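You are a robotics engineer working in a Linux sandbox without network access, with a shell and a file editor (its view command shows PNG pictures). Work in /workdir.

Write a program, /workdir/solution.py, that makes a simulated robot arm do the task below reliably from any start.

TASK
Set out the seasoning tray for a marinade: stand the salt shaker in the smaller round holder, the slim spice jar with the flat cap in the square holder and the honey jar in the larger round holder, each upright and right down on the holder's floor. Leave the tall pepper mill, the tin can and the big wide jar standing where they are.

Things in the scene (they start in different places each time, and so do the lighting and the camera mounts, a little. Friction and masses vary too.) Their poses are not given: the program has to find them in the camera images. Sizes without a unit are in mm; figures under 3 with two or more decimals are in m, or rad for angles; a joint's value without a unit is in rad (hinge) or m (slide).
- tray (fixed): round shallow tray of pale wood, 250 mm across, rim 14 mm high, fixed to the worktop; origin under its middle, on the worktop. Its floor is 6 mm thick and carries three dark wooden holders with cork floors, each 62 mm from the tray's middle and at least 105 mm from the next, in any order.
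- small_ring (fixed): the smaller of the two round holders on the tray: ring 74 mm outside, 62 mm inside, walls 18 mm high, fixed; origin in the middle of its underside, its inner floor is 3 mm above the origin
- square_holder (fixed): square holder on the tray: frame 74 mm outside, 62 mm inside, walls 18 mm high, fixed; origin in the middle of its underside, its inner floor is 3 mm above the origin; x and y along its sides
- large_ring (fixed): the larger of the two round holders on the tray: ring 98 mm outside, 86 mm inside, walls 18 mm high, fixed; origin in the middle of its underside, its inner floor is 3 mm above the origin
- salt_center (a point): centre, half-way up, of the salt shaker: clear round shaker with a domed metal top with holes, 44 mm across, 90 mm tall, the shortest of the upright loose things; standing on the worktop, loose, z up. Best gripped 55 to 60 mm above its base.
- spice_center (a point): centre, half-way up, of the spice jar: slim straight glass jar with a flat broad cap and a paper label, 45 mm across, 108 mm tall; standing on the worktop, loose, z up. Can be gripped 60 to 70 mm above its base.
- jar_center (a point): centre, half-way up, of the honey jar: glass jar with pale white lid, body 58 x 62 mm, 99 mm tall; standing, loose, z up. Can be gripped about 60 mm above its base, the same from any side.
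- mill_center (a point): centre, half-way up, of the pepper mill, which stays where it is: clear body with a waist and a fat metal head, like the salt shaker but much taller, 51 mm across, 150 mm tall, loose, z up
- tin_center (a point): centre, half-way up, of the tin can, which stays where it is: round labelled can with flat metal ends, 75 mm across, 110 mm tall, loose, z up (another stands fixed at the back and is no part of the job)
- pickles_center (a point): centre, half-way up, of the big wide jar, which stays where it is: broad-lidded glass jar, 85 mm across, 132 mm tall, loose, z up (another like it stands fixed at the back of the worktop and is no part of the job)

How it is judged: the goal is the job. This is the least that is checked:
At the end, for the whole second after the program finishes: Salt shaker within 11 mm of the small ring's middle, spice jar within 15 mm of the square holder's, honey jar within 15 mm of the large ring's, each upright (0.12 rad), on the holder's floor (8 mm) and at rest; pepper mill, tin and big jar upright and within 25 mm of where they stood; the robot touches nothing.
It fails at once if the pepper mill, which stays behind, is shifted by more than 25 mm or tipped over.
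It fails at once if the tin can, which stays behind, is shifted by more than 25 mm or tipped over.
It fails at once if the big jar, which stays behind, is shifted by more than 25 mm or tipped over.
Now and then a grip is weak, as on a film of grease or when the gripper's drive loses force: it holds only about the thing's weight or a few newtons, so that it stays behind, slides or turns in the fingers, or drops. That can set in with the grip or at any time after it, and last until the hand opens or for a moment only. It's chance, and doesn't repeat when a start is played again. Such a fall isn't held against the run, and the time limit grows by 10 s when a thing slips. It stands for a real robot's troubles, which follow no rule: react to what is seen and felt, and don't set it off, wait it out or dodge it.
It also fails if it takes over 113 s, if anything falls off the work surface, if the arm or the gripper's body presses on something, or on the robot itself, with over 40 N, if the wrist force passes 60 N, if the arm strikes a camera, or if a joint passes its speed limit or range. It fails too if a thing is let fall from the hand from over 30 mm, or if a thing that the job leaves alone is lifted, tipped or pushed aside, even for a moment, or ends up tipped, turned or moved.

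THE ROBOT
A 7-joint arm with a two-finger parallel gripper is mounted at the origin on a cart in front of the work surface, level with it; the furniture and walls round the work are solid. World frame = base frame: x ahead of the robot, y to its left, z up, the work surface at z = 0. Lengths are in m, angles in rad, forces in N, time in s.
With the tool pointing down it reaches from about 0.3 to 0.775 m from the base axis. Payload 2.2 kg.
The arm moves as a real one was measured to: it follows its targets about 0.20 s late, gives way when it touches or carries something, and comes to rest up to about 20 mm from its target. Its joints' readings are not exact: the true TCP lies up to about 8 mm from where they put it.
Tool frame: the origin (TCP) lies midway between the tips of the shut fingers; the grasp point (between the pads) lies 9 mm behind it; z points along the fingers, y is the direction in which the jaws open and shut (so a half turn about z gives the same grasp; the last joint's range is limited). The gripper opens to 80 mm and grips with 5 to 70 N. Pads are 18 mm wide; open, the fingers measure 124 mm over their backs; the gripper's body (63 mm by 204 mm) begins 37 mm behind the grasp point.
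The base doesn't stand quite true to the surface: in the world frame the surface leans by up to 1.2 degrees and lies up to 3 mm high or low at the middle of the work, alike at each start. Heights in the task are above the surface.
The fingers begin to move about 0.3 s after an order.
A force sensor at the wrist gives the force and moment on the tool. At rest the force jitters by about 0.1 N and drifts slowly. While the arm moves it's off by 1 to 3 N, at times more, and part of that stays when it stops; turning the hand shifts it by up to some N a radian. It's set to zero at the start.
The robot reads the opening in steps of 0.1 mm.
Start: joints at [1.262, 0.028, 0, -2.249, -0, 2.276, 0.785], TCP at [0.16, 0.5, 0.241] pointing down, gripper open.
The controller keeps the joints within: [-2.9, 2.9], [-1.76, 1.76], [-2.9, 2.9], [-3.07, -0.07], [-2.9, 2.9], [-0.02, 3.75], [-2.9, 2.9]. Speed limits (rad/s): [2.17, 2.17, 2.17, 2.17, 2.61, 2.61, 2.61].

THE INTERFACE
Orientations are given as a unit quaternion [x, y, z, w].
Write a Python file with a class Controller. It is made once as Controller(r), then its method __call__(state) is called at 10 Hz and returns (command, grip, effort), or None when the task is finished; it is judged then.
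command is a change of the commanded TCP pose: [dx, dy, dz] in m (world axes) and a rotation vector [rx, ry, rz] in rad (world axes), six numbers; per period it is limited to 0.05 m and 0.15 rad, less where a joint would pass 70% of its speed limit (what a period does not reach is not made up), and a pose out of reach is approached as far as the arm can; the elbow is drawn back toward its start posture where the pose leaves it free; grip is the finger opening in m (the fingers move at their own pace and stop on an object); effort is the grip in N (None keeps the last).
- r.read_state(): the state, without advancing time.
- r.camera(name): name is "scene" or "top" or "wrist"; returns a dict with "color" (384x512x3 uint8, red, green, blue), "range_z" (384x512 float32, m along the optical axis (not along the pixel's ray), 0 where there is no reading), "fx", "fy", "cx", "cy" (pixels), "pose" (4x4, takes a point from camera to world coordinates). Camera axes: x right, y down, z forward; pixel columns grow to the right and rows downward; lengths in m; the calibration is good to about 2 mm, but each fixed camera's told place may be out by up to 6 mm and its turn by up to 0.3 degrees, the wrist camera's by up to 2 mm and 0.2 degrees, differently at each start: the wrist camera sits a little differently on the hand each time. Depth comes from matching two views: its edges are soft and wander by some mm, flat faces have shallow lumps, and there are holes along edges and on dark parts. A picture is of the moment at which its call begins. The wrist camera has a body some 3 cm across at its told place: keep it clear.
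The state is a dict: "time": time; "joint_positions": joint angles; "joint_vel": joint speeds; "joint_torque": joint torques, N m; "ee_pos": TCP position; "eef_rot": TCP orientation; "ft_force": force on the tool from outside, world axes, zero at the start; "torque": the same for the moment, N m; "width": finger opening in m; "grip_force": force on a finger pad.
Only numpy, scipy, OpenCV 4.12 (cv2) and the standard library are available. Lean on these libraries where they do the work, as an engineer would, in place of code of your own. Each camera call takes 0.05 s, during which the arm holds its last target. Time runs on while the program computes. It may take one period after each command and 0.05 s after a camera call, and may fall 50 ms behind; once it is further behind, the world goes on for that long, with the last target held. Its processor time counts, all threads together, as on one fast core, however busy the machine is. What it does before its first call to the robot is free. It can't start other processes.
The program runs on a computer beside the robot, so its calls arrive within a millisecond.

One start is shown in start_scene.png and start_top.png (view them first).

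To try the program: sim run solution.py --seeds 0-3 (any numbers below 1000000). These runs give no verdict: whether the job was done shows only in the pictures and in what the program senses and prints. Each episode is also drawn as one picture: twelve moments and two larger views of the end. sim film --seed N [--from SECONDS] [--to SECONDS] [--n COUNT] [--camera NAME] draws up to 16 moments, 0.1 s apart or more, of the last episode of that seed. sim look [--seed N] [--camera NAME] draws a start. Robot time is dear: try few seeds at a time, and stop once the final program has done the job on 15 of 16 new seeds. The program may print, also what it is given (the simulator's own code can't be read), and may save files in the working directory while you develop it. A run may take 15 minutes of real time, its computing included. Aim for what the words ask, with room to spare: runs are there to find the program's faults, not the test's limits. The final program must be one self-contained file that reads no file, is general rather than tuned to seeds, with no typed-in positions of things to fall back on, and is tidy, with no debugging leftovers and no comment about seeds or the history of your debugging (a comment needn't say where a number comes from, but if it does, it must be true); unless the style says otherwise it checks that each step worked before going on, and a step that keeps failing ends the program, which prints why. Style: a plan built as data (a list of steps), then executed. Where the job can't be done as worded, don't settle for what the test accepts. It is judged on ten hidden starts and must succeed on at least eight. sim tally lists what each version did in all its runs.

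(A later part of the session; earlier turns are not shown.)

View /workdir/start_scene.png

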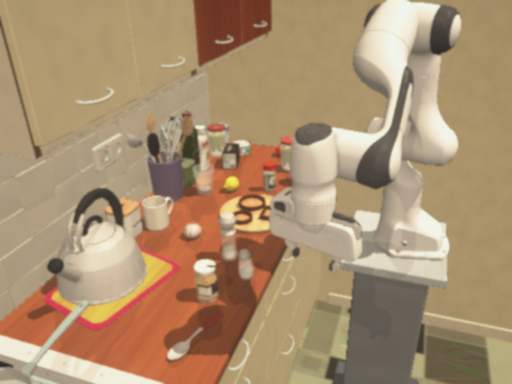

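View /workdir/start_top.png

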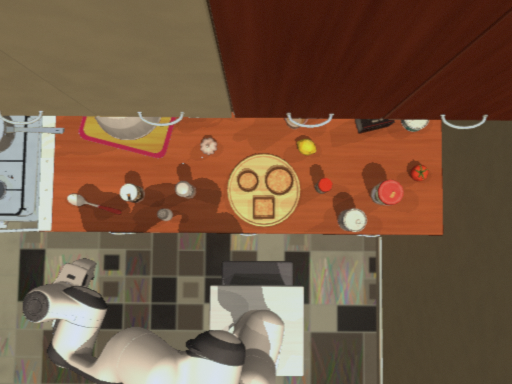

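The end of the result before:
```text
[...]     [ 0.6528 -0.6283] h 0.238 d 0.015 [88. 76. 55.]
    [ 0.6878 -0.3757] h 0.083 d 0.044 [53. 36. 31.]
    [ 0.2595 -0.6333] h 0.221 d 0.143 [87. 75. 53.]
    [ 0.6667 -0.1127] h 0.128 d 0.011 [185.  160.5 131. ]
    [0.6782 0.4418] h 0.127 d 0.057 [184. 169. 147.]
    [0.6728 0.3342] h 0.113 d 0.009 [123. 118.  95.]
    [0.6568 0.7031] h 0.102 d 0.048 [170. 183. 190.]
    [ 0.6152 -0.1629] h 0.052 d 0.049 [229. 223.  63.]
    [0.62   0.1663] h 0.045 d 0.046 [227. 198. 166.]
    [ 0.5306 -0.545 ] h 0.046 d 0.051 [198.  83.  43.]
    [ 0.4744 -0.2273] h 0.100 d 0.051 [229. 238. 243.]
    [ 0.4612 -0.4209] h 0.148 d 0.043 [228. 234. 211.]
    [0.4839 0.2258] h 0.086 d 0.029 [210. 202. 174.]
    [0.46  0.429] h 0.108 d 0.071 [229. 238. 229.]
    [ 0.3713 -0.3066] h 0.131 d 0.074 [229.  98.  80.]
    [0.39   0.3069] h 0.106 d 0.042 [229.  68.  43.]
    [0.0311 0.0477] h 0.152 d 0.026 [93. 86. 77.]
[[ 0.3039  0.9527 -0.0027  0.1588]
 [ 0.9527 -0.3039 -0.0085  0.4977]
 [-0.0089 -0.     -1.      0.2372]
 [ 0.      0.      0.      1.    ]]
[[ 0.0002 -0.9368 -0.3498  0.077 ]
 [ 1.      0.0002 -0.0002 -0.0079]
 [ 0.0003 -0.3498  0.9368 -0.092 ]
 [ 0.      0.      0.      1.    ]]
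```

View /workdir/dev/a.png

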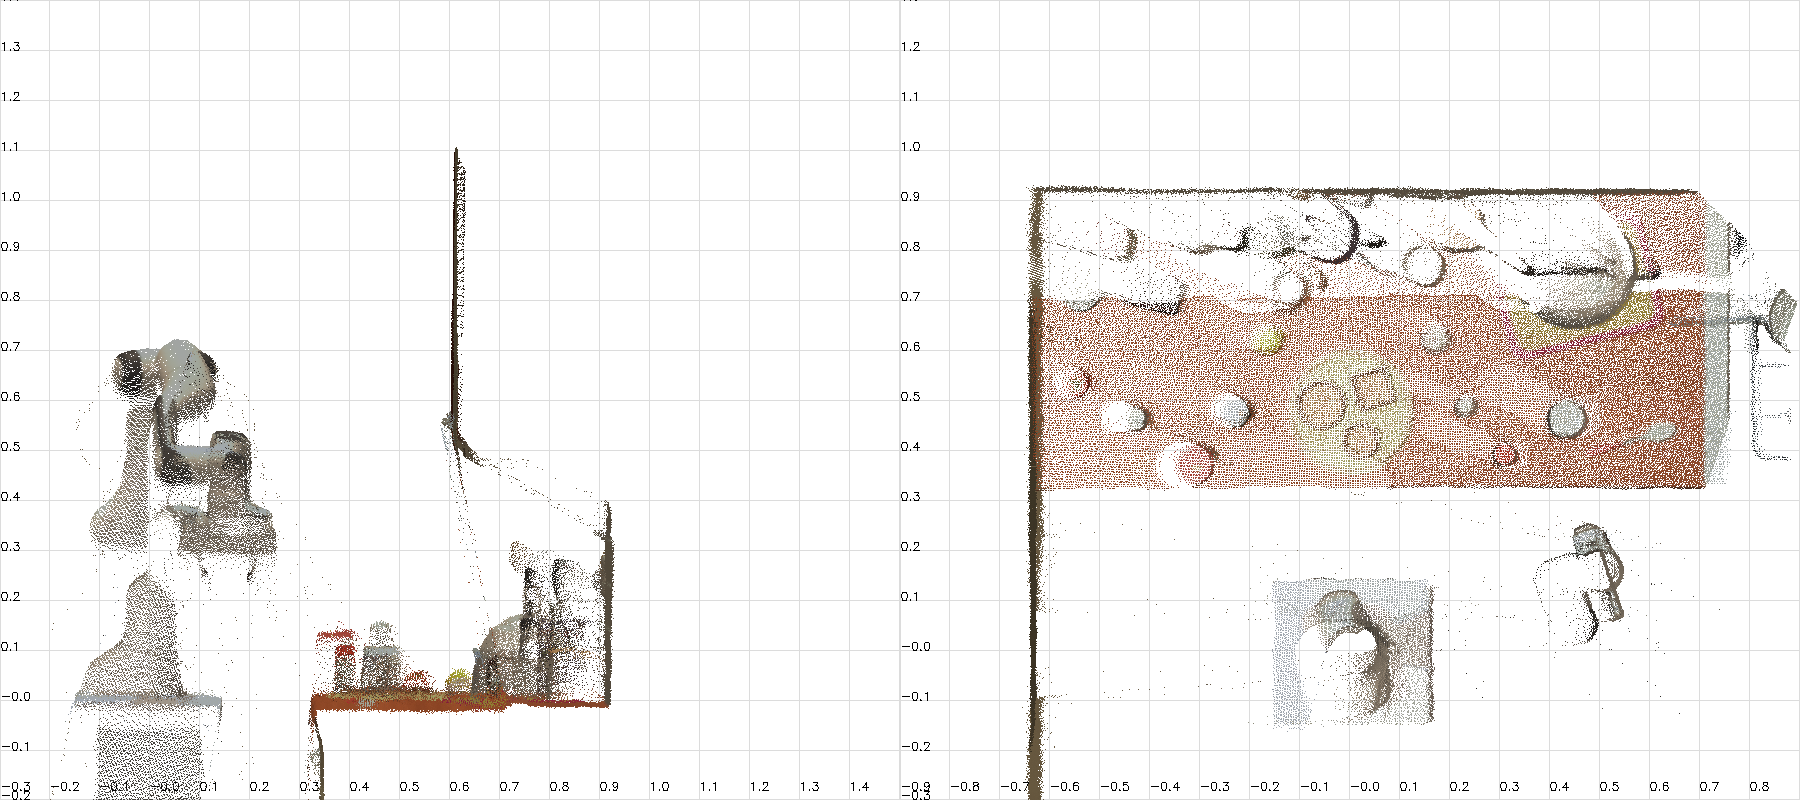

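```bash
cd /workdir; cat > dev/probe.py <<'E'
import numpy as np, pickle, cv2, warnings
from scipy import ndimage as ni
from scipy.spatial.transform import Rotation as R
warnings.simplefilter('ignore')
def cloud(c):
    z=c['range_z']; v,u=np.indices(z.shape)
    p=np.stack([(u-c['cx'])/c['fx']*z,(v-c['cy'])/c['fy']*z,z],-1)
    P=p@c['pose'][:3,:3].T+c['pose'][:3,3]; P[z==0]=np.nan
    return P
def down(y): return R.from_euler('z',y)*R.from_euler('x',np.pi)
class Controller:
    def __init__(s, r):
        s.r=r; s.g=None; s.log=[]; s.pics=[]; s.grip=.08; s.eff=40
    def __call__(s, st):
        s.st=st; p=st['ee_pos']; q=R.from_quat(st['eef_rot'])
        if s.g is None:
            s.g=s.run(); s.p=p.copy(); s.q=q; s.cp=p.copy(); s.cq=q; s.h=[(p,q)]*3; s.b=np.zeros(3); s.br=np.zeros(3); s.ki=.15
        try: next(s.g)
        except StopIteration:
            pickle.dump((s.log,s.pics),open('/workdir/dev/probe.pkl','wb')); return None
        s.b+=s.ki*(s.h[-3][0]*.5+s.h[-2][0]*.5-p); s.br+=s.ki*.5*((s.h[-3][1]*q.inv()).as_rotvec()+(s.h[-2][1]*q.inv()).as_rotvec())
        s.h.append((s.p,s.q))
        cp=s.p+s.b; cq=R.from_rotvec(s.br)*s.q
        c=np.r_[cp-s.cp,(cq*s.cq.inv()).as_rotvec()]; s.cp,s.cq=cp,cq
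        s.log.append(dict(st,ref=s.p,b=s.b.copy(),br=s.br.copy(),er=(s.q*q.inv()).as_rotvec()))
        return c,s.grip,s.eff
    def move(s,p,q=None,v=.25,w=8):
        q=s.q if q is None else q; p=np.array(p)
        p0,q0=s.p,s.q; rv=(q*q0.inv()).as_rotvec()
        n=int(max(np.linalg.norm(p-p0)/v,np.linalg.norm(rv)/1.)*15+4)
        for i in range(1,n+1):
            a=.5-.5*np.cos(np.pi*i/n); s.p=p0+a*(p-p0); s.q=R.from_rotvec(a*rv)*q0; yield
        for i in range(w): yield
    def pic(s,n): s.pics.append((n,s.st,s.r.camera('wrist')))
    def run(s):
        P=cloud(s.r.camera('top')); H=P[...,2]+.015*P[...,1]+.002
        l,n=ni.label((H>.06)&(H<.2)&(P[...,0]>.3)&(P[...,0]<.6)&(abs(P[...,1])<.52)); B=[]
        for k in range(1,n+1):
            mm=l==k
            if mm.sum()<30: continue
            h=np.percentile(H[mm],85); t=mm&(H>h-.015); B.append([*np.median(P[t][:,:2],0),h,2*np.sqrt(t.sum()/np.pi)*(1.57-h)/462])
        B=np.array(B)
        for name,h,d,gz in (('salt',.086,.03,.061),('honey',.099,.052,.068),('spice',.108,.042,.078)):
            b=B[np.argmin(np.hypot(B[:,2]-h,B[:,3]-d))]; z0=-.015*b[1]-.002
            yield from s.move([*s.p[:2],.19],w=0)
            yield from s.move([*b[:2],.19],down(0),w=0)
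            yield from s.move([*b[:2],z0+.14],w=15); s.pic(name+' hover')
            P=cloud(s.pics[-1][2]); m=(np.hypot(*(P[...,:2]-b[:2]).transpose(2,0,1))<.045)&(P[...,2]<z0+.12)
            top=np.percentile(P[m][:,2],97); c=np.median(P[m&(P[...,2]>top-.008)][:,:2],0); print(name,b,c,top-z0)
            yield from s.move([*c,top-h-.002+gz-.009],v=.1,w=12); s.pic(name+' down')
            s.grip=0; s.ki=0
            for i in range(12): yield
            s.pic(name+' shut'); z=s.p[2]; s.ki=.15
            yield from s.move([*c,z+.04],v=.1,w=12); s.pic(name+' up')
            s.ki=0; f0=s.st['ft_force'][2]
            yield from s.move([*c,z+.015],v=.1,w=3)
            while s.st['ft_force'][2]-f0<8 and s.p[2]>z-.04: s.p=s.p-[0,0,.002]; yield
            for i in range(6): yield
            s.grip=.08
            for i in range(10): yield
            s.ki=.15
        yield from s.move([*s.p[:2],.19],w=0)
        yield from s.move([.48,0,.17],w=10); s.pic('tray')
        yield from s.move([.48,0,.09],w=10); s.pic('tray low')
E
sim run dev/probe.py --seeds 0; ls pics
cat > dev/v3.py <<'E'
import numpy as np, pickle, cv2
np.set_printoptions(precision=1,suppress=True,linewidth=200)
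log,pics=pickle.load(open('dev/probe.pkl','rb'))
for l in log[:270]: print('%.1f'%l['time'],l['ref']*1e3,'e',(l['ref']-l['ee_pos'])*1e3,'b',l['b']*1e3,'er',l['er']*1e3,'F',l['ft_force'],'%.1f %.1f'%(l['width']*1e3,l['grip_force']))
im=[]
for n,st,c in pics:
    h=cv2.applyColorMap(np.clip((c['range_z']-.05)/.3*255,0,255).astype(np.uint8),cv2.COLORMAP_TURBO); h[c['range_z']==0]=0
    im.append(np.vstack([c['color'][...,::-1],h]))
im+= [im[-1]*0]*2
cv2.imwrite('dev/a.png',np.vstack([np.hstack(im[:4]),np.hstack(im[4:8])]));cv2.imwrite('dev/b.png',np.vstack([np.hstack(im[8:12]),np.hstack(im[12:16])]))
E
python3 dev/v3.py | cut -c1-150 | head -200
```

View /workdir/dev/a.png

View /workdir/dev/b.png

```text
seed 0: ran (55.25 s)
  peaks (forces smoothed over 0.04 s; joint_speed as a share of its limit): {'wrist_N': 10.29, 'joint_speed': 0.25}
  printed:
    salt [0.46805797 0.44542658 0.084281   0.03057588] [0.47370174 0.45021071] 0.09420550397791737
    honey [0.47733838 0.22870118 0.10094995 0.05124657] [0.48262238 0.23163572] 0.10498563273824613
    spice [0.39096862 0.30828924 0.11072288 0.04262053] [0.39508225 0.31284388] 0.1135494607561246
seed 0 drawn, picture: /workdir/pics/film_7_0.png
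1 run
film_7_0.png
0.0 [158.8 497.7 234. ] e [ 0.   0.  -3.2] b [0. 0. 0.] er [0. 0. 0.] F [0. 0. 0.] 80.5 0.0
0.1 [158.8 497.7 225.4] e [ -0.   -0.  -11.8] b [-0. -0.  0.] er [-0.  0. -0.] F [ 0.   0.1 -0. ] 80.5 0.0
0.2 [158.8 497.7 213.6] e [  0.1   0.3 -23.1] b [ 0.   0.  -0.2] er [ 1.  -0.3 -0. ] F [0.1 0.  0.2] 80.5 0.0
0.3 [158.8 497.7 201.8] e [  0.4   1.4 -32. ] b [ 0.1  0.2 -0.8] er [ 5.3 -1.7 -0. ] F [-0.1  1.2  1.3] 80.5 0.0
0.5 [158.8 497.7 193.2] e [  0.6   1.9 -33.7] b [ 0.2  0.5 -1.9] er [ 6.5 -2.1 -0. ] F [0.3 0.1 1.3] 80.0 0.0
0.6 [158.8 497.7 190. ] e [  0.8   2.3 -25.9] b [ 0.3  0.9 -3.1] er [ 7.  -2.3 -0. ] F [-0.3  0.5 -1.3] 80.0 0.0
0.7 [160.3 497.5 190. ] e [  2.4   2.3 -13.5] b [ 0.4  1.3 -4. ] er [ 8.4 -2.7 -6.5] F [-0.5  1.4 -0. ] 80.0 0.0
0.8 [165.  496.7 190. ] e [ 7.   1.4 -3. ] b [ 0.5  1.6 -4.2] er [ 10.3  -3.6 -25.6] F [-1.5 -0.7  0. ] 80.0 0.0
0.8 [172.7 495.4 190. ] e [14.4 -0.5  3.1] b [ 0.7  1.9 -3.7] er [ 11.4  -4.2 -56.8] F [-0.1 -0.5 -0.3] 80.0 0.0
0.9 [183.3 493.6 190. ] e [23.1 -2.4  5.2] b [ 1.1  2.1 -3. ] er [ 10.2  -4.  -95.3] F [-0.8 -0.6 -0.9] 80.0 0.0
1.1 [196.5 491.3 190. ] e [31.4 -3.7  5.1] b [ 1.6  2.2 -2.2] er [   8.    -2.9 -131.1] F [-0.6  0.5  0. ] 80.0 0.0
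1.1 [212.1 488.7 190. ] e [38.7 -4.1  4.9] b [ 2.3  2.5 -1.4] er [   6.3   -1.3 -162.9] F [ 0.3  0.3 -0.3] 80.0 0.0
1.2 [229.8 485.7 190. ] e [44.8 -3.8  4.2] b [ 3.1  2.9 -0.8] er [   5.2    0.5 -190.4] F [-0.7  0.1 -0.1] 80.0 0.0
1.4 [249.2 482.4 190. ] e [49.7 -3.7  2.5] b [ 3.8  3.5 -0.5] er [   2.6    3.7 -213.3] F [-0.8  1.2 -2.2] 80.0 0.0
1.4 [269.8 478.9 190. ] e [53.4 -4.   0.6] b [ 4.5  4.1 -0.4] er [  -0.5    8.  -231.5] F [ 0.2 -1.9 -0.2] 80.0 0.0
1.6 [291.4 475.3 190. ] e [56.1 -4.6 -0.7] b [ 5.1  4.7 -0.5] er [  -3.8   12.  -244.4] F [0.3 1.  0.4] 80.0 0.0
1.6 [313.4 471.6 190. ] e [57.9 -5.4 -1.2] b [ 5.7  5.3 -0.6] er [  -7.6   14.7 -251.2] F [1.4 0.9 1.7] 80.0 0.0
1.8 [335.4 467.9 190. ] e [58.5 -6.3 -1.2] b [ 6.3  5.7 -0.8] er [ -11.3   17.1 -252.6] F [ 1.   1.  -0.6] 80.0 0.0
1.9 [357.  464.2 190. ] e [58.2 -6.5 -0.8] b [ 6.8  6.2 -0.9] er [ -11.7   17.1 -248.6] F [ 2.7 -1.2 -0.9] 80.0 0.0
1.9 [377.7 460.7 190. ] e [56.8 -6.4 -0.5] b [ 7.3  6.5 -1. ] er [  -9.9   15.3 -239.5] F [ 4.1 -1.  -1. ] 80.0 0.0
2.0 [397.  457.4 190. ] e [54.2 -6.1 -0.4] b [ 7.8  6.9 -1.1] er [  -7.5   12.9 -225.6] F [ 4.3 -0.8  0.4] 80.0 0.0
2.1 [414.7 454.5 190. ] e [50.5 -5.7 -0.3] b [ 8.3  7.3 -1.1] er [  -5.    10.4 -207.1] F [ 1.1 -0.2 -0.8] 80.0 0.0
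2.2 [430.3 451.8 190. ] e [45.6 -5.2 -0.3] b [ 8.7  7.6 -1.2] er [  -2.5    8.1 -184.5] F [ 3.2 -1.8  1.5] 80.0 0.0
2.4 [443.5 449.6 190. ] e [39.7 -4.6 -0.1] b [ 9.   7.8 -1.2] er [  -0.3    5.9 -158.3] F [ 2.8 -1.8 -0.9] 80.0 0.0
2.5 [454.1 447.8 190. ] e [32.9 -4.1  0.2] b [ 9.2  8.  -1.2] er [   1.6    4.1 -129. ] F [ 2.4 -0.9 -0.6] 80.0 0.0
2.5 [461.8 446.5 190. ] e [25.2 -3.5  0.6] b [ 9.2  8.1 -1.1] er [  3.2   2.7 -97.1] F [ 2.6 -2.4 -0.1] 80.0 0.0
2.6 [466.5 445.7 190. ] e [16.9 -3.   1.1] b [ 9.1  8.1 -0.9] er [  4.4   1.7 -63.4] F [ 3.4 -2.6  0.1] 80.0 0.0
2.8 [468.1 445.4 190. ] e [ 8.  -2.3  1.6] b [ 8.8  8.  -0.7] er [  5.7   1.3 -28.3] F [ 3.5 -1.5 -1.4] 80.0 0.0
2.9 [468.1 445.4 187.1] e [ 0.1 -1.6 -0.9] b [ 8.2  7.9 -0.3] er [7.2 1.8 1.3] F [ 3.1 -3.7  0.5] 80.0 0.0
3.0 [468.1 445.4 179. ] e [-5.  -1.3 -8.6] b [7.4 7.7 0. ] er [ 8.5  2.6 18.5] F [ 3.5 -2.6  0.5] 80.0 0.0
3.0 [468.1 445.4 167.2] e [ -6.8  -1.7 -19.5] b [6.3 7.5 0.3] er [ 8.1  2.2 25.4] F [ 3.1 -3.1  0.4] 80.0 0.0
3.1 [468.1 445.4 154.1] e [ -5.8  -2.1 -29.6] b [5.5 7.1 0.2] er [ 9.2 -2.7 26.3] F [ 2.9 -3.  -0.2] 80.0 0.0
3.2 [468.1 445.4 142.4] e [ -3.8  -2.4 -35.3] b [ 4.9  6.8 -0.5] er [ 13.2 -10.9  24.7] F [ 2.6 -3.2  1. ] 80.0 0.0
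3.4 [468.1 445.4 134.2] e [ -3.1  -3.1 -34. ] b [ 4.4  6.3 -1.6] er [ 15.  -15.   23.4] F [ 2.  -4.2  0.7] 80.0 0.0
3.5 [468.1 445.4 131.3] e [ -3.1  -3.8 -24.5] b [ 4.   5.7 -2.8] er [ 14.9 -15.6  22.6] F [ 2.  -2.7  1.2] 80.0 0.0
3.5 [468.1 445.4 131.3] e [ -2.9  -3.9 -11.3] b [ 3.5  5.2 -3.4] er [ 14.4 -15.4  22.4] F [ 3.  -3.7 -1.7] 80.0 0.0
3.6 [468.1 445.4 131.3] e [-2.6 -3.8 -0.8] b [ 3.1  4.6 -3.3] er [ 13.2 -15.3  22.5] F [ 1.9 -2.9 -1.6] 80.0 0.0
3.8 [468.1 445.4 131.3] e [-2.4 -3.8  4.9] b [ 2.8  4.  -2.6] er [ 10.5 -15.   22.9] F [ 2.5 -2.6 -1.4] 80.0 0.0
3.9 [468.1 445.4 131.3] e [-2.4 -4.1  6.2] b [ 2.4  3.4 -1.7] er [  6.3 -14.1  23.3] F [ 2.7 -3.  -0.2] 80.0 0.0
4.0 [468.1 445.4 131.3] e [-2.8 -4.8  6.2] b [ 2.   2.7 -0.7] er [  1.9 -13.   23.8] F [ 2.4 -2.5 -0.3] 80.0 0.0
4.0 [468.1 445.4 131.3] e [-3.2 -5.3  6.1] b [1.5 1.9 0.2] er [ -1.8 -12.3  24.1] F [ 2.4 -2.6 -0.1] 80.0 0.0
4.2 [468.1 445.4 131.3] e [-3.4 -5.5  6.3] b [1.  1.1 1.1] er [ -3.5 -11.1  22.8] F [ 2.3 -2.5 -0.1] 80.0 0.0
4.2 [468.1 445.4 131.3] e [-3.5 -5.3  6.4] b [0.5 0.3 2.1] er [-3.7 -9.5 20.1] F [ 2.7 -2.8  0.1] 80.0 0.0
4.3 [468.1 445.4 131.3] e [-3.3 -4.9  6.1] b [-0.  -0.4  3. ] er [-3.4 -8.  17. ] F [ 2.5 -3.  -0.8] 80.0 0.0
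4.5 [468.1 445.4 131.3] e [-3.  -4.2  5.3] b [-0.5 -1.1  3.8] er [-2.9 -6.5 13.9] F [ 2.7 -2.4 -0.8] 80.0 0.0
4.5 [468.1 445.4 131.3] e [-2.5 -3.5  4.2] b [-0.9 -1.6  4.4] er [-2.7 -5.3 11. ] F [ 3.  -2.2 -0.3] 80.0 0.0
4.7 [468.1 445.4 131.3] e [-2.  -2.8  3. ] b [-1.2 -2.   4.9] er [-2.4 -4.2  8.3] F [ 2.7 -2.7 -0.3] 80.0 0.0
4.8 [468.1 445.4 131.3] e [-1.5 -2.2  2.1] b [-1.4 -2.4  5.2] er [-2.2 -3.4  5.9] F [ 2.3 -3.2  0.3] 80.0 0.0
4.8 [468.1 445.4 131.3] e [-1.1 -1.6  1.4] b [-1.5 -2.6  5.4] er [-1.9 -2.8  3.8] F [ 2.6 -3.2 -0.4] 80.0 0.0
5.0 [468.1 445.4 131.3] e [-0.7 -1.1  0.9] b [-1.7 -2.8  5.5] er [-1.7 -2.4  1.9] F [ 2.6 -2.4 -0.4] 80.0 0.0
5.0 [468.1 445.5 130.5] e [-0.3 -0.6 -0.2] b [-1.7 -2.9  5.6] er [-1.5 -2.1  0.2] F [ 2.3 -2.8 -0.3] 80.0 0.0
5.2 [468.3 445.6 128.2] e [ 0.1 -0.  -2.8] b [-1.7 -2.9  5.6] er [-1.4 -1.8 -1.7] F [ 2.2 -3.  -0.4] 80.0 0.0
5.3 [468.5 445.8 124.4] e [ 0.5  0.3 -6.4] b [-1.7 -2.9  5.7] er [-1.4 -1.6 -2.7] F [ 2.6 -2.8 -0.3] 80.0 0.0
5.4 [468.9 446.1 119.3] e [  1.    0.9 -11. ] b [-1.7 -2.9  5.5] er [-1.6 -1.4 -3.7] F [ 2.1 -2.3 -0.6] 80.0 0.0
5.5 [469.3 446.5 113.1] e [  1.9   1.7 -16. ] b [-1.5 -2.7  5.1] er [-2.  -1.1 -4.6] F [ 2.  -3.1 -0.2] 80.0 0.0
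5.6 [469.8 446.9 106.1] e [  3.2   2.8 -21.3] b [-1.2 -2.4  4.3] er [-2.4 -0.9 -5.2] F [ 2.2 -2.7  0.2] 80.0 0.0
5.7 [470.3 447.4  98.4] e [  4.4   4.  -26.1] b [-0.7 -2.   3. ] er [-3.  -0.6 -5.8] F [ 2.4 -3.1  0.5] 80.0 0.0
5.8 [470.9 447.8  90.4] e [  5.2   4.8 -28.9] b [-0.1 -1.4  1.6] er [-3.1 -0.3 -6.2] F [ 2.9 -2.8  0.5] 80.0 0.0
5.9 [471.4 448.3  82.4] e [  5.7   5.3 -29.5] b [ 0.5 -0.8  0.1] er [-2.9 -0.1 -6.5] F [ 2.5 -4.2  1.2] 80.0 0.0
6.0 [472.  448.7  74.8] e [  6.3   6.  -27.8] b [ 1.2 -0.1 -1.1] er [-2.  -0.2 -6.8] F [ 3.8 -1.7  0.9] 80.0 0.0
6.1 [472.4 449.1  67.7] e [  7.1   6.9 -24.7] b [ 2.1  0.8 -2. ] er [-0.8 -0.6 -7.1] F [ 3.  -1.8  0.4] 80.0 0.0
6.2 [472.9 449.5  61.5] e [  7.7   7.6 -20.9] b [ 3.1  1.8 -2.6] er [ 0.4 -1.  -7.4] F [ 2.3 -3.   0.3] 80.0 0.0
6.3 [473.2 449.8  56.4] e [  7.5   7.4 -17.2] b [ 4.1  2.8 -2.9] er [ 1.1 -1.1 -7.8] F [ 1.3 -3.8 -0.1] 80.0 0.0
6.4 [473.5 450.   52.6] e [  6.7   6.6 -13.4] b [ 5.   3.6 -3.1] er [ 1.4 -1.1 -8.2] F [ 2.2 -2.8 -0.8] 80.0 0.0
6.5 [473.6 450.2  50.3] e [ 5.4  5.5 -9.3] b [ 5.7  4.4 -3.2] er [ 1.4 -0.9 -8.4] F [ 1.3 -3.  -0.6] 80.0 0.0
6.6 [473.7 450.2  49.5] e [ 4.   4.3 -4.9] b [ 6.2  5.  -3.2] er [ 1.3 -0.8 -8.7] F [ 2.1 -3.2 -0.4] 80.0 0.0
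6.7 [473.7 450.2  49.5] e [ 2.6  3.1 -1. ] b [ 6.6  5.4 -3.1] er [ 1.1 -0.6 -8.7] F [ 3.6 -2.5  0.2] 80.0 0.0
6.8 [473.7 450.2  49.5] e [1.4 2.  1.4] b [ 6.8  5.7 -2.8] er [ 0.9 -0.4 -8.1] F [ 2.  -2.8 -0.4] 80.0 0.0
6.9 [473.7 450.2  49.5] e [0.4 0.9 2.3] b [ 6.9  5.9 -2.5] er [ 0.2  0.3 -7.1] F [ 2.  -2.6  0.7] 80.0 0.0
7.0 [473.7 450.2  49.5] e [-0.4  0.   2.3] b [ 6.8  5.9 -2.1] er [-0.9  1.5 -5.9] F [ 2.3 -2.3 -0. ] 80.0 0.0
7.1 [473.7 450.2  49.5] e [-1.  -0.6  1.8] b [ 6.7  5.8 -1.8] er [-2.   2.6 -4.8] F [ 2.3 -2.3  0.1] 80.0 0.0
7.2 [473.7 450.2  49.5] e [-1.3 -1.   1.4] b [ 6.5  5.6 -1.6] er [-2.8  3.4 -3.8] F [ 2.3 -2.3 -0.1] 80.0 0.0
7.3 [473.7 450.2  49.5] e [-1.4 -1.2  1.2] b [ 6.3  5.5 -1.5] er [-3.1  3.7 -2.9] F [ 2.6 -2.5 -0.2] 80.0 0.0
7.4 [473.7 450.2  49.5] e [-1.4 -1.2  1.2] b [ 6.1  5.3 -1.3] er [-3.1  3.8 -2.2] F [ 2.5 -2.7 -0. ] 80.0 0.0
7.5 [473.7 450.2  49.5] e [-1.4 -1.3  1.2] b [ 5.9  5.1 -1.1] er [-3.1  3.7 -1.6] F [ 2.6 -2.8 -0.2] 80.0 0.0
7.6 [473.7 450.2  49.5] e [-1.4 -1.2  1.2] b [ 5.6  4.9 -0.9] er [-3.   3.6 -1.2] F [ 2.6 -2.7 -0.2] 80.0 0.0
7.7 [473.7 450.2  49.5] e [-1.4 -1.2  1.2] b [ 5.4  4.7 -0.7] er [-3.1  3.6 -0.8] F [ 2.6 -2.6 -0.2] 80.0 0.0
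7.8 [473.7 450.2  49.5] e [-1.4 -1.2  1.2] b [ 5.2  4.5 -0.6] er [-3.   3.6 -0.6] F [ 2.9 -2.4 -0.3] 80.0 0.0
7.9 [473.7 450.2  49.5] e [-1.3 -1.2  1.2] b [ 5.2  4.5 -0.6] er [-3.1  3.5 -0.4] F [ 2.6 -2.4 -0.3] 80.0 0.0
8.1 [473.7 450.2  49.5] e [-1.3 -1.2  1.3] b [ 5.2  4.5 -0.6] er [-3.   3.4 -0.2] F [ 2.8 -2.3 -0.4] 80.0 0.0
8.2 [473.7 450.2  49.5] e [-1.3 -1.2  1.3] b [ 5.2  4.5 -0.6] er [-3.   3.4 -0.1] F [ 2.7 -2.4 -0.1] 80.0 0.0
8.2 [473.7 450.2  49.5] e [-1.3 -1.2  1.3] b [ 5.2  4.5 -0.6] er [-3.   3.4 -0.1] F [ 2.8 -2.7 -0. ] 80.0 0.0
8.3 [473.7 450.2  49.5] e [-1.3 -1.2  1.3] b [ 5.2  4.5 -0.6] er [-3.   3.4 -0.1] F [ 2.6 -2.7  0.1] 73.9 0.0
8.4 [473.7 450.2  49.5] e [-1.3 -1.2  1.3] b [ 5.2  4.5 -0.6] er [-3.   3.4 -0.1] F [ 2.8 -2.4  0. ] 64.3 0.0
8.6 [473.7 450.2  49.5] e [-1.3 -1.2  1.3] b [ 5.2  4.5 -0.6] er [-3.   3.4 -0.1] F [ 2.6 -2.6 -0.3] 54.4 0.0
8.7 [473.7 450.2  49.5] e [-1.3 -1.2  1.3] b [ 5.2  4.5 -0.6] er [-2.9  3.4 -0.1] F [ 2.8 -2.7 -0.3] 44.4 0.0
8.8 [473.7 450.2  49.5] e [-1.4 -1.1  1.3] b [ 5.2  4.5 -0.6] er [-2.8  3.5 -0.1] F [ 2.7 -2.9  0.6] 34.6 37.0
8.8 [473.7 450.2  49.5] e [-1.4 -1.1  1.3] b [ 5.2  4.5 -0.6] er [-2.9  3.4 -0.1] F [ 3.  -2.4 -0.6] 34.2 38.5
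8.9 [473.7 450.2  49.5] e [-1.4 -1.2  1.3] b [ 5.2  4.5 -0.6] er [-2.9  3.4 -0.1] F [ 2.7 -2.3 -0.3] 34.2 38.5
9.1 [473.7 450.2  49.5] e [-1.4 -1.2  1.3] b [ 5.2  4.5 -0.6] er [-2.8  3.4 -0.1] F [ 2.9 -2.6 -0.3] 34.2 38.5
9.2 [473.7 450.2  50.5] e [-1.4 -1.1  2.3] b [ 5.   4.3 -0.4] er [-2.8  3.4 -0.1] F [ 2.9 -2.5 -0.1] 34.2 38.5
9.3 [473.7 450.2  53.3] e [-1.4 -1.2  5.2] b [ 4.8  4.2 -0.2] er [-2.9  3.4 -0.1] F [ 2.9 -2.5 -0.1] 34.2 38.5
9.4 [473.7 450.2  57.8] e [-1.4 -1.2  9.6] b [4.6 4.  0.1] er [-2.8  3.4 -0.1] F [ 3.  -2.6 -0.4] 34.2 38.5
9.5 [473.7 450.2  63.3] e [-1.4 -1.2 15.1] b [4.4 3.8 0.7] er [-2.9  3.5 -0.1] F [ 2.5 -2.7 -1.3] 34.2 38.5
9.6 [473.7 450.2  69.5] e [-1.7 -1.6 20.9] b [4.1 3.6 1.7] er [-3.6  4.3 -0.2] F [ 3.1 -3.1 -0.6] 34.2 38.4
9.7 [473.7 450.2  75.7] e [-2.6 -2.6 25.4] b [3.7 3.2 3.2] er [-5.9  6.7 -0.3] F [ 2.7 -2.9 -1.6] 34.2 38.4
9.8 [473.7 450.2  81.3] e [-3.5 -3.4 26.9] b [3.2 2.7 5.1] er [-8.2  9.  -0.3] F [ 2.5 -2.6 -1.3] 34.2 38.4
9.9 [473.7 450.2  85.7] e [-3.9 -4.  24.9] b [2.6 2.1 6.8] er [-8.7  9.2 -0.3] F [ 1.5 -2.2 -1.7] 34.2 38.4
10.0 [473.7 450.2  88.5] e [-4.3 -4.5 19.7] b [2.  1.4 8.3] er [-8.8  8.5 -0.2] F [ 2.4 -1.7 -1.9] 34.2 38.4
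10.1 [473.7 450.2  89.5] e [-4.7 -4.8 12.4] b [1.3 0.7 9.2] er [-8.5  7.6 -0.1] F [ 3.3 -2.5 -0.7] 34.2 38.5
10.2 [473.7 450.2  89.5] e [-4.8 -4.9  5.3] b [ 0.6 -0.   9.7] er [-7.9  6.4  0. ] F [ 2.1 -2.1 -1.4] 34.2 38.5
10.3 [473.7 450.2  89.5] e [-4.8 -4.8  0.5] b [-0.2 -0.8  9.7] er [-7.1  5.3  0.1] F [ 2.7 -3.2 -0.3] 34.2 38.5
10.4 [473.7 450.2  89.5] e [-4.7 -4.6 -1.8] b [-0.9 -1.5  9.4] er [-6.   4.3  0.2] F [ 2.2 -2.3 -0.6] 34.2 38.4
10.5 [473.7 450.2  89.5] e [-4.3 -4.1 -2.1] b [-1.5 -2.1  9.1] er [-4.7  3.1  0.2] F [ 2.7 -2.5 -0.6] 34.2 38.4
10.6 [473.7 450.2  89.5] e [-3.6 -3.4 -1.2] b [-2.  -2.6  8.9] er [-3.   1.8  0.2] F [ 3.  -2.8 -0.8] 34.2 38.4
10.7 [473.7 450.2  89.5] e [-2.9 -2.7 -0.2] b [-2.5 -3.   8.8] er [-1.2  0.2  0.2] F [ 3.3 -2.9 -0.6] 34.2 38.4
10.8 [473.7 450.2  89.5] e [-2.2 -2.   0.4] b [-2.8 -3.3  8.9] er [ 0.3 -1.   0.1] F [ 2.1 -3.1 -0.9] 34.2 38.4
10.9 [473.7 450.2  89.5] e [-1.6 -1.5  0.7] b [-3.1 -3.5  9. ] er [ 1.3 -1.9  0.1] F [ 2.8 -2.6 -0.9] 34.2 38.5
11.0 [473.7 450.2  89.5] e [-1.2 -1.1  0.6] b [-3.2 -3.7  9.1] er [ 1.7 -2.3  0.1] F [ 2.8 -2.6 -1.5] 34.2 38.5
11.1 [473.7 450.2  89.5] e [-0.8 -0.8  0.4] b [-3.4 -3.8  9.2] er [ 2.1 -2.6  0.1] F [ 2.5 -3.1 -1.4] 34.2 38.4
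11.2 [473.7 450.2  89.5] e [-0.5 -0.5  0.1] b [-3.4 -3.9  9.2] er [ 2.3 -2.7  0.1] F [ 2.2 -2.5 -1.4] 34.2 38.4
11.3 [473.7 450.2  89.5] e [-0.2 -0.2 -0.1] b [-3.5 -3.9  9.2] er [ 2.5 -2.9  0.1] F [ 2.1 -2.9 -1.2] 34.2 38.4
11.4 [473.7 450.2  88.3] e [-0.   0.  -1.4] b [-3.5 -3.9  9.2] er [ 2.7 -3.1  0.1] F [ 2.1 -2.8 -1.2] 34.2 38.5
11.6 [473.7 450.2  84.8] e [ 0.3  0.2 -5. ] b [-3.5 -3.9  9.2] er [ 2.9 -3.3  0.1] F [ 2.5 -2.4 -1.3] 34.2 38.5
11.7 [473.7 450.2  79.8] e [ 0.4  0.5 -9.8] b [-3.5 -3.9  9.2] er [ 3.4 -3.7  0.1] F [ 2.5 -2.5 -0.8] 34.2 38.4
11.8 [473.7 450.2  74.2] e [  1.    1.  -14.7] b [-3.5 -3.9  9.2] er [ 4.5 -5.   0.1] F [ 2.8 -3.4 -0.9] 34.2 38.4
11.8 [473.7 450.2  69.2] e [  2.2   2.2 -18.2] b [-3.5 -3.9  9.2] er [ 7.  -7.6  0.2] F [ 2.3 -3.2 -0.7] 34.2 38.4
11.9 [473.7 450.2  65.8] e [  3.8   3.8 -19.6] b [-3.5 -3.9  9.2] er [ 10.5 -11.3   0.2] F [ 3.8 -3.2 -1.4] 34.2 38.5
12.1 [473.7 450.2  64.5] e [  5.    4.9 -17.9] b [-3.5 -3.9  9.2] er [ 12.9 -13.8   0.3] F [ 2.3 -2.6 -1.8] 34.2 38.4
12.2 [473.7 450.2  64.5] e [  5.5   5.5 -14. ] b [-3.5 -3.9  9.2] er [ 14.  -14.6   0.3] F [ 3.4 -3.  -1.3] 34.2 38.4
12.2 [473.7 450.2  64.5] e [  5.9   5.8 -10.3] b [-3.5 -3.9  9.2] er [ 14.7 -15.2   0.2] F [ 2.5 -1.9 -1.2] 34.2 38.4
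12.3 [473.7 450.2  64.5] e [ 6.1  6.  -8.1] b [-3.5 -3.9  9.2] er [ 15.2 -15.5   0.2] F [ 2.6 -2.2 -1.4] 34.2 38.4
12.4 [473.7 450.2  62.5] e [ 6.1  6.1 -9.4] b [-3.5 -3.9  9.2] er [ 15.3 -15.5   0.2] F [ 2.1 -2.6 -1. ] 34.2 38.4
12.6 [473.7 450.2  60.5] e [  6.    6.  -11.5] b [-3.5 -3.9  9.2] er [ 15.  -15.3   0.2] F [ 2.4 -2.5 -0.8] 34.2 38.4
12.7 [473.7 450.2  58.5] e [  6.    6.  -13.4] b [-3.5 -3.9  9.2] er [ 14.7 -15.1   0.2] F [ 2.6 -2.4 -0.7] 34.2 38.5
12.8 [473.7 450.2  56.5] e [  6.    5.9 -14.7] b [-3.5 -3.9  9.2] er [ 14.5 -14.8   0.2] F [ 2.  -2.7 -0.4] 34.2 38.4
12.8 [473.7 450.2  54.5] e [  6.    6.  -15.2] b [-3.5 -3.9  9.2] er [ 14.5 -14.7   0.3] F [ 2.2 -2.6 -0.8] 34.2 38.4
12.9 [473.7 450.2  52.5] e [  6.2   6.2 -15. ] b [-3.5 -3.9  9.2] er [ 14.7 -14.8   0.3] F [ 2.4 -3.3 -0.7] 34.2 38.4
13.1 [473.7 450.2  50.5] e [  6.3   6.3 -14.7] b [-3.5 -3.9  9.2] er [ 14.9 -14.8   0.2] F [ 2.7 -3.1 -0.9] 34.2 38.4
13.2 [473.7 450.2  48.5] e [  6.5   6.5 -14.5] b [-3.5 -3.9  9.2] er [ 15.1 -14.9   0.2] F [ 3.1 -3.  -1.1] 34.2 38.5
13.2 [473.7 450.2  46.5] e [  6.6   6.6 -14.4] b [-3.5 -3.9  9.2] er [ 15.2 -14.9   0.2] F [ 2.4 -2.7 -1.1] 34.2 38.4
13.3 [473.7 450.2  44.5] e [  6.8   6.8 -14.4] b [-3.5 -3.9  9.2] er [ 15.2 -14.8   0.2] F [ 2.6 -2.9 -0.8] 34.2 38.4
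13.4 [473.7 450.2  42.5] e [  6.9   6.9 -14.5] b [-3.5 -3.9  9.2] er [ 15.2 -14.8   0.2] F [ 1.9 -2.  -0.4] 34.2 38.5
13.6 [473.7 450.2  40.5] e [  7.    7.  -14.6] b [-3.5 -3.9  9.2] er [ 15.3 -14.7   0.2] F [ 2.2 -2.1 -1.1] 34.2 38.5
13.7 [473.7 450.2  38.5] e [  7.2   7.2 -14.6] b [-3.5 -3.9  9.2] er [ 15.4 -14.7   0.2] F [ 2.1 -2.9 -1.5] 34.2 38.4
13.8 [473.7 450.2  36.5] e [  7.3   7.3 -14.6] b [-3.5 -3.9  9.2] er [ 15.4 -14.7   0.3] F [ 2.5 -2.6 -1. ] 34.2 38.4
13.8 [473.7 450.2  34.5] e [  7.5   7.5 -14.6] b [-3.5 -3.9  9.2] er [ 15.5 -14.7   0.2] F [ 2.2 -2.6 -0.7] 34.2 38.4
13.9 [473.7 450.2  32.5] e [  7.4   7.4 -15.7] b [-3.5 -3.9  9.2] er [ 14.8 -13.8   0.1] F [ 1.  -3.3  2.9] 34.2 38.7
14.1 [473.7 450.2  30.5] e [  7.3   7.4 -17.7] b [-3.5 -3.9  9.2] er [ 14.6 -13.6   0.2] F [ 1.4 -2.8  2.1] 34.2 38.7
14.2 [473.7 450.2  28.5] e [  7.3   7.4 -19.6] b [-3.5 -3.9  9.2] er [ 14.5 -13.4   0.2] F [ 1.3 -2.9  3.3] 34.2 38.7
14.2 [473.7 450.2  26.5] e [  7.2   7.4 -21.6] b [-3.5 -3.9  9.2] er [ 14.4 -13.2   0.3] F [ 1.1 -3.5  4.7] 34.2 38.8
14.3 [473.7 450.2  24.5] e [  7.1   7.4 -23.6] b [-3.5 -3.9  9.2] er [ 14.3 -13.    0.3] F [ 0.9 -3.8  5.7] 34.2 38.9
14.4 [473.7 450.2  24.5] e [  7.1   7.4 -23.5] b [-3.5 -3.9  9.2] er [ 14.2 -12.8   0.4] F [ 0.5 -4.1  6.8] 34.2 39.0
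14.6 [473.7 450.2  24.5] e [  7.    7.3 -23.5] b [-3.5 -3.9  9.2] er [ 13.8 -12.4   0.4] F [ 0.7 -4.   7.7] 34.2 39.0
14.7 [473.7 450.2  24.5] e [  6.9   7.1 -23.5] b [-3.5 -3.9  9.2] er [ 13.  -11.6   0.2] F [ 0.7 -4.2  7.3] 34.2 39.0
14.8 [473.7 450.2  24.5] e [  6.8   7.1 -23.5] b [-3.5 -3.9  9.2] er [ 12.8 -11.4   0.3] F [ 0.6 -4.2  7.4] 34.2 39.0
14.8 [473.7 450.2  24.5] e [  6.8   7.1 -23.5] b [-3.5 -3.9  9.2] er [ 12.8 -11.4   0.2] F [ 0.7 -4.3  7.4] 34.2 39.0
14.9 [473.7 450.2  24.5] e [  6.8   7.1 -23.5] b [-3.5 -3.9  9.2] er [ 12.8 -11.4   0.2] F [ 0.7 -4.1  7.2] 34.2 39.0
15.1 [473.7 450.2  24.5] e [  6.8   7.1 -23.5] b [-3.5 -3.9  9.2] er [ 12.8 -11.4   0.2] F [ 0.8 -4.2  7.5] 34.2 39.0
15.2 [473.7 450.2  24.5] e [  6.8   7.1 -23.5] b [-3.5 -3.9  9.2] er [ 12.8 -11.4   0.2] F [ 0.5 -4.1  7.2] 34.2 39.0
15.2 [473.7 450.2  24.5] e [  6.8   7.1 -23.5] b [-3.5 -3.9  9.2] er [ 12.8 -11.4   0.2] F [ 0.7 -4.   7.5] 34.2 39.0
15.3 [473.7 450.2  24.5] e [  6.8   7.1 -23.5] b [-3.5 -3.9  9.2] er [ 12.8 -11.4   0.2] F [ 0.7 -4.3  7.6] 34.2 39.0
15.4 [473.7 450.2  24.5] e [  7.    7.  -21.5] b [-3.5 -3.9  9.2] er [ 12.3 -11.    0.2] F [ 3.  -1.9  1. ] 40.4 0.0
15.6 [473.7 450.2  24.5] e [  7.9   7.8 -15.8] b [-3.5 -3.9  9.2] er [ 13.8 -12.4   0.1] F [ 2.3 -3.8 -0.9] 49.9 0.0
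15.7 [473.7 450.2  24.5] e [  7.6   7.2 -14.2] b [-3.5 -3.9  9.2] er [ 11.9 -10.5   0. ] F [ 3.  -2.9  2.3] 59.8 0.0
15.8 [473.7 450.2  24.5] e [  7.8   7.  -14.2] b [-3.5 -3.9  9.2] er [ 11.6 -10.7  -0.1] F [ 3.  -2.5  2.2] 69.9 0.0
15.8 [473.7 450.2  24.5] e [  7.9   6.9 -14.2] b [-3.5 -3.9  9.2] er [ 11.6 -10.8  -0.1] F [ 2.7 -2.2  2.4] 78.2 0.0
15.9 [473.7 450.2  24.5] e [  7.9   6.9 -14.3] b [-3.5 -3.9  9.2] er [ 11.5 -10.7  -0.1] F [ 2.7 -2.2  2.3] 79.8 0.0
16.1 [473.7 450.2  26.9] e [  7.9   6.9 -11.8] b [-2.3 -2.9  7. ] er [ 11.6 -10.7  -0.1] F [ 2.5 -2.3  2.2] 80.0 0.0
16.1 [473.7 450.2  34. ] e [ 7.9  6.9 -4.8] b [-1.1 -1.8  4.9] er [ 11.5 -10.7  -0.1] F [ 2.6 -2.4  2.2] 80.0 0.0
16.2 [473.7 450.2  45.3] e [7.8 6.8 6.5] b [ 0.1 -0.8  2.9] er [ 11.2 -10.4  -0.1] F [ 2.8 -2.6  1.4] 80.0 0.0
16.4 [473.7 450.2  60.3] e [ 7.4  6.5 21. ] b [1.2 0.2 1.6] er [10.5 -9.7  0.1] F [ 2.5 -2.9 -0.2] 80.0 0.0
16.4 [473.7 450.2  77.9] e [ 5.7  5.4 37.1] b [2.  1.  1.5] er [ 7.6 -6.6  0.5] F [ 1.6 -3.4 -0.6] 80.0 0.0
16.6 [473.7 450.2  97.3] e [ 2.4  2.5 51.9] b [2.4 1.4 2.6] er [0.7 0.6 0.8] F [ 2.  -2.3 -1.2] 80.0 0.0
16.6 [473.7 450.2 117.2] e [-0.7 -0.4 62.3] b [2.3 1.3 4.7] er [-5.6  6.8  0.9] F [ 2.6 -2.8 -0.8] 80.0 0.0
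16.8 [473.7 450.2 136.6] e [-2.8 -2.7 65.9] b [1.9 0.9 7.2] er [-8.5  8.7  0.9] F [ 2.1 -2.4 -0.5] 80.0 0.0
16.9 [473.7 450.2 154.3] e [-4.3 -4.4 62.6] b [1.2 0.2 9.6] er [-10.    8.9   0.9] F [ 3.4 -3.3  0.2] 80.0 0.0
16.9 [473.7 450.2 169.2] e [-4.9 -5.3 53.9] b [ 0.5 -0.5 11.3] er [-10.7   8.    0.8] F [ 2.8 -3.8 -0.6] 80.0 0.0
17.1 [473.7 450.2 180.5] e [-4.6 -5.2 41.6] b [-0.2 -1.3 12.3] er [-10.8   6.7   0.6] F [ 3.7 -3.8  1.1] 80.0 0.0
17.1 [473.7 450.2 187.6] e [-3.6 -4.3 27.5] b [-0.8 -2.  12.5] er [-10.4   5.2   0.4] F [ 2.  -1.3  1.9] 80.0 0.0
17.2 [473.7 450.2 190. ] e [-2.3 -3.  12.8] b [-1.1 -2.4 12.2] er [-9.6  3.8  0. ] F [ 2.2 -3.1  1.2] 80.0 0.0
17.4 [473.7 448.3 190. ] e [-0.9 -3.6  0.7] b [-1.2 -2.7 11.4] er [-8.5  2.5 -0.5] F [ 2.3 -3.  -0.2] 80.0 0.0
17.4 [473.8 442.7 190. ] e [ 0.1 -8.3 -6.1] b [-1.3 -2.8 10.3] er [-7.2  1.5 -0.9] F [ 1.9 -3.1 -0.2] 80.0 0.0
17.6 [474.  433.6 190. ] e [  0.4 -16.6  -7.9] b [-1.2 -3.   9.1] er [-5.5  0.7 -0.9] F [ 2.3 -2.5 -0.6] 80.0 0.0
17.6 [474.2 421.3 190. ] e [ -0.  -27.1  -7.1] b [-1.3 -3.4  8. ] er [-3.1 -0.4  0.8] F [ 2.3 -1.9 -0.8] 80.0 0.0
17.8 [474.4 406.2 190. ] e [ -0.7 -37.5  -4.7] b [-1.5 -4.2  7.3] er [ 1.8 -3.9  5.9] F [ 2.  -2.  -0.3] 80.0 0.0
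17.9 [474.7 388.8 190. ] e [ -1.2 -46.2  -1.8] b [-1.7 -5.3  7.1] er [ 9.4 -9.9 14.5] F [ 3.2 -1.1 -0.9] 80.0 0.0
17.9 [475.  369.8 190. ] e [ -1.6 -52.9   0.1] b [-2.1 -6.7  7.1] er [ 15.5 -16.   20.1] F [2.1 0.1 1. ] 80.0 0.0
18.1 [475.4 349.7 190. ] e [ -2.9 -57.5   0.8] b [-2.7 -8.1  7.2] er [ 17.4 -17.7  21.6] F [ 1.7 -2.2  0.2] 80.0 0.0
18.1 [475.7 329.2 190. ] e [ -4.5 -59.3   0.8] b [-3.5 -9.5  7.3] er [ 17.7 -16.5  20.7] F [ 0.8 -2.5 -1.1] 80.0 0.0
18.2 [476.  309.1 190. ] e [ -5.7 -58.4   0.4] b [ -4.4 -10.7   7.4] er [ 17.2 -14.2  18.6] F [ 0.7 -4.  -1.5] 80.0 0.0
18.4 [476.3 290.1 190. ] e [ -6.1 -55.1  -0. ] b [ -5.5 -11.5   7.4] er [ 16.3 -11.7  15.8] F [ 3.4 -2.5  1.3] 80.0 0.0
18.4 [476.6 272.7 190. ] e [ -5.7 -49.8  -0.5] b [ -6.4 -12.    7.3] er [15.3 -9.5 12.8] F [ 1.5 -2.5 -0.1] 80.0 0.0
18.6 [476.9 257.6 190. ] e [ -4.6 -43.   -0.9] b [ -7.2 -12.2   7.2] er [14.  -7.6  9.8] F [ 1.  -2.6  1.1] 80.0 0.0
18.6 [477.1 245.3 190. ] e [ -3.  -34.9  -1.2] b [ -7.8 -12.    7. ] er [12.5 -6.1  7. ] F [ 1.8 -2.2 -1.7] 80.0 0.0
18.8 [477.2 236.2 190. ] e [ -1.1 -25.8  -1.5] b [ -8.  -11.5   6.8] er [10.8 -4.8  4.5] F [ 2.7 -3.8  1.1] 80.0 0.0
18.9 [477.3 230.6 190. ] e [  0.7 -16.2  -1.7] b [ -7.9 -10.8   6.5] er [ 9.  -3.5  2.2] F [ 1.9 -1.9 -0.7] 80.0 0.0
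18.9 [477.3 228.7 190. ] e [ 2.4 -6.1 -1.8] b [-7.6 -9.9  6.2] er [ 7.2 -2.4  0.3] F [ 2.7 -2.3 -0.8] 80.0 0.0
19.1 [477.3 228.7 187.3] e [ 3.9  2.  -4.7] b [-7.  -8.9  5.9] er [ 5.6 -1.3 -1.4] F [ 2.5 -3.8 -0. ] 80.0 0.0
19.1 [477.3 228.7 179.6] e [  4.9   6.4 -12.4] b [-6.3 -7.8  5.6] er [ 4.1 -0.  -2.7] F [ 2.2 -3.5  0.2] 80.0 0.0
19.2 [477.3 228.7 168.5] e [  5.5   7.6 -23. ] b [-5.5 -6.7  5.2] er [ 3.   1.9 -3.8] F [ 1.9 -2.5  0.3] 80.0 0.0
19.4 [477.3 228.7 156.1] e [  6.2   8.  -33.3] b [-4.5 -5.5  4.3] er [ 1.6  5.1 -4.4] F [ 2.3 -3.  -0.8] 80.0 0.0
19.4 [477.3 228.7 145. ] e [  7.1   8.3 -39.8] b [-3.5 -4.3  2.7] er [ 0.4  8.9 -5. ] F [ 1.8 -2.   0.8] 80.0 0.0
19.6 [477.3 228.7 137.3] e [  7.8   7.9 -38.7] b [-2.3 -3.1  0.6] er [ 0.5 11.4 -6.2] F [ 2.5 -3.  -0.4] 80.0 0.0
19.6 [477.3 228.7 134.6] e [  8.1   6.9 -29.2] b [-1.1 -2.  -1.3] er [ 1.2 11.  -6.7] F [ 2.4 -1.6  0.4] 80.0 0.0
19.8 [477.3 228.7 134.6] e [  8.    5.7 -16.3] b [ 0.1 -1.2 -2.8] er [ 2.3  8.7 -6.6] F [ 1.5 -3.   0. ] 80.0 0.0
19.9 [477.3 228.7 134.6] e [ 8.3  5.2 -5.1] b [ 1.4 -0.4 -3.4] er [ 3.8  5.4 -5.9] F [ 1.7 -3.4 -1.8] 80.0 0.0
19.9 [477.3 228.7 134.6] e [8.5 5.1 1.9] b [ 2.6  0.4 -3.1] er [ 4.9  2.4 -5.1] F [ 2.  -3.6 -0.4] 80.0 0.0
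20.1 [477.3 228.7 134.6] e [7.7 4.7 4.4] b [ 3.8  1.1 -2.4] er [ 4.8  1.2 -4.3] F [ 2.2 -2.9 -0.9] 80.0 0.0
20.1 [477.3 228.7 134.6] e [6.  3.8 4.1] b [ 4.7  1.7 -1.8] er [ 3.1  2.8 -3.4] F [ 2.8 -3.2  0.3] 80.0 0.0
```

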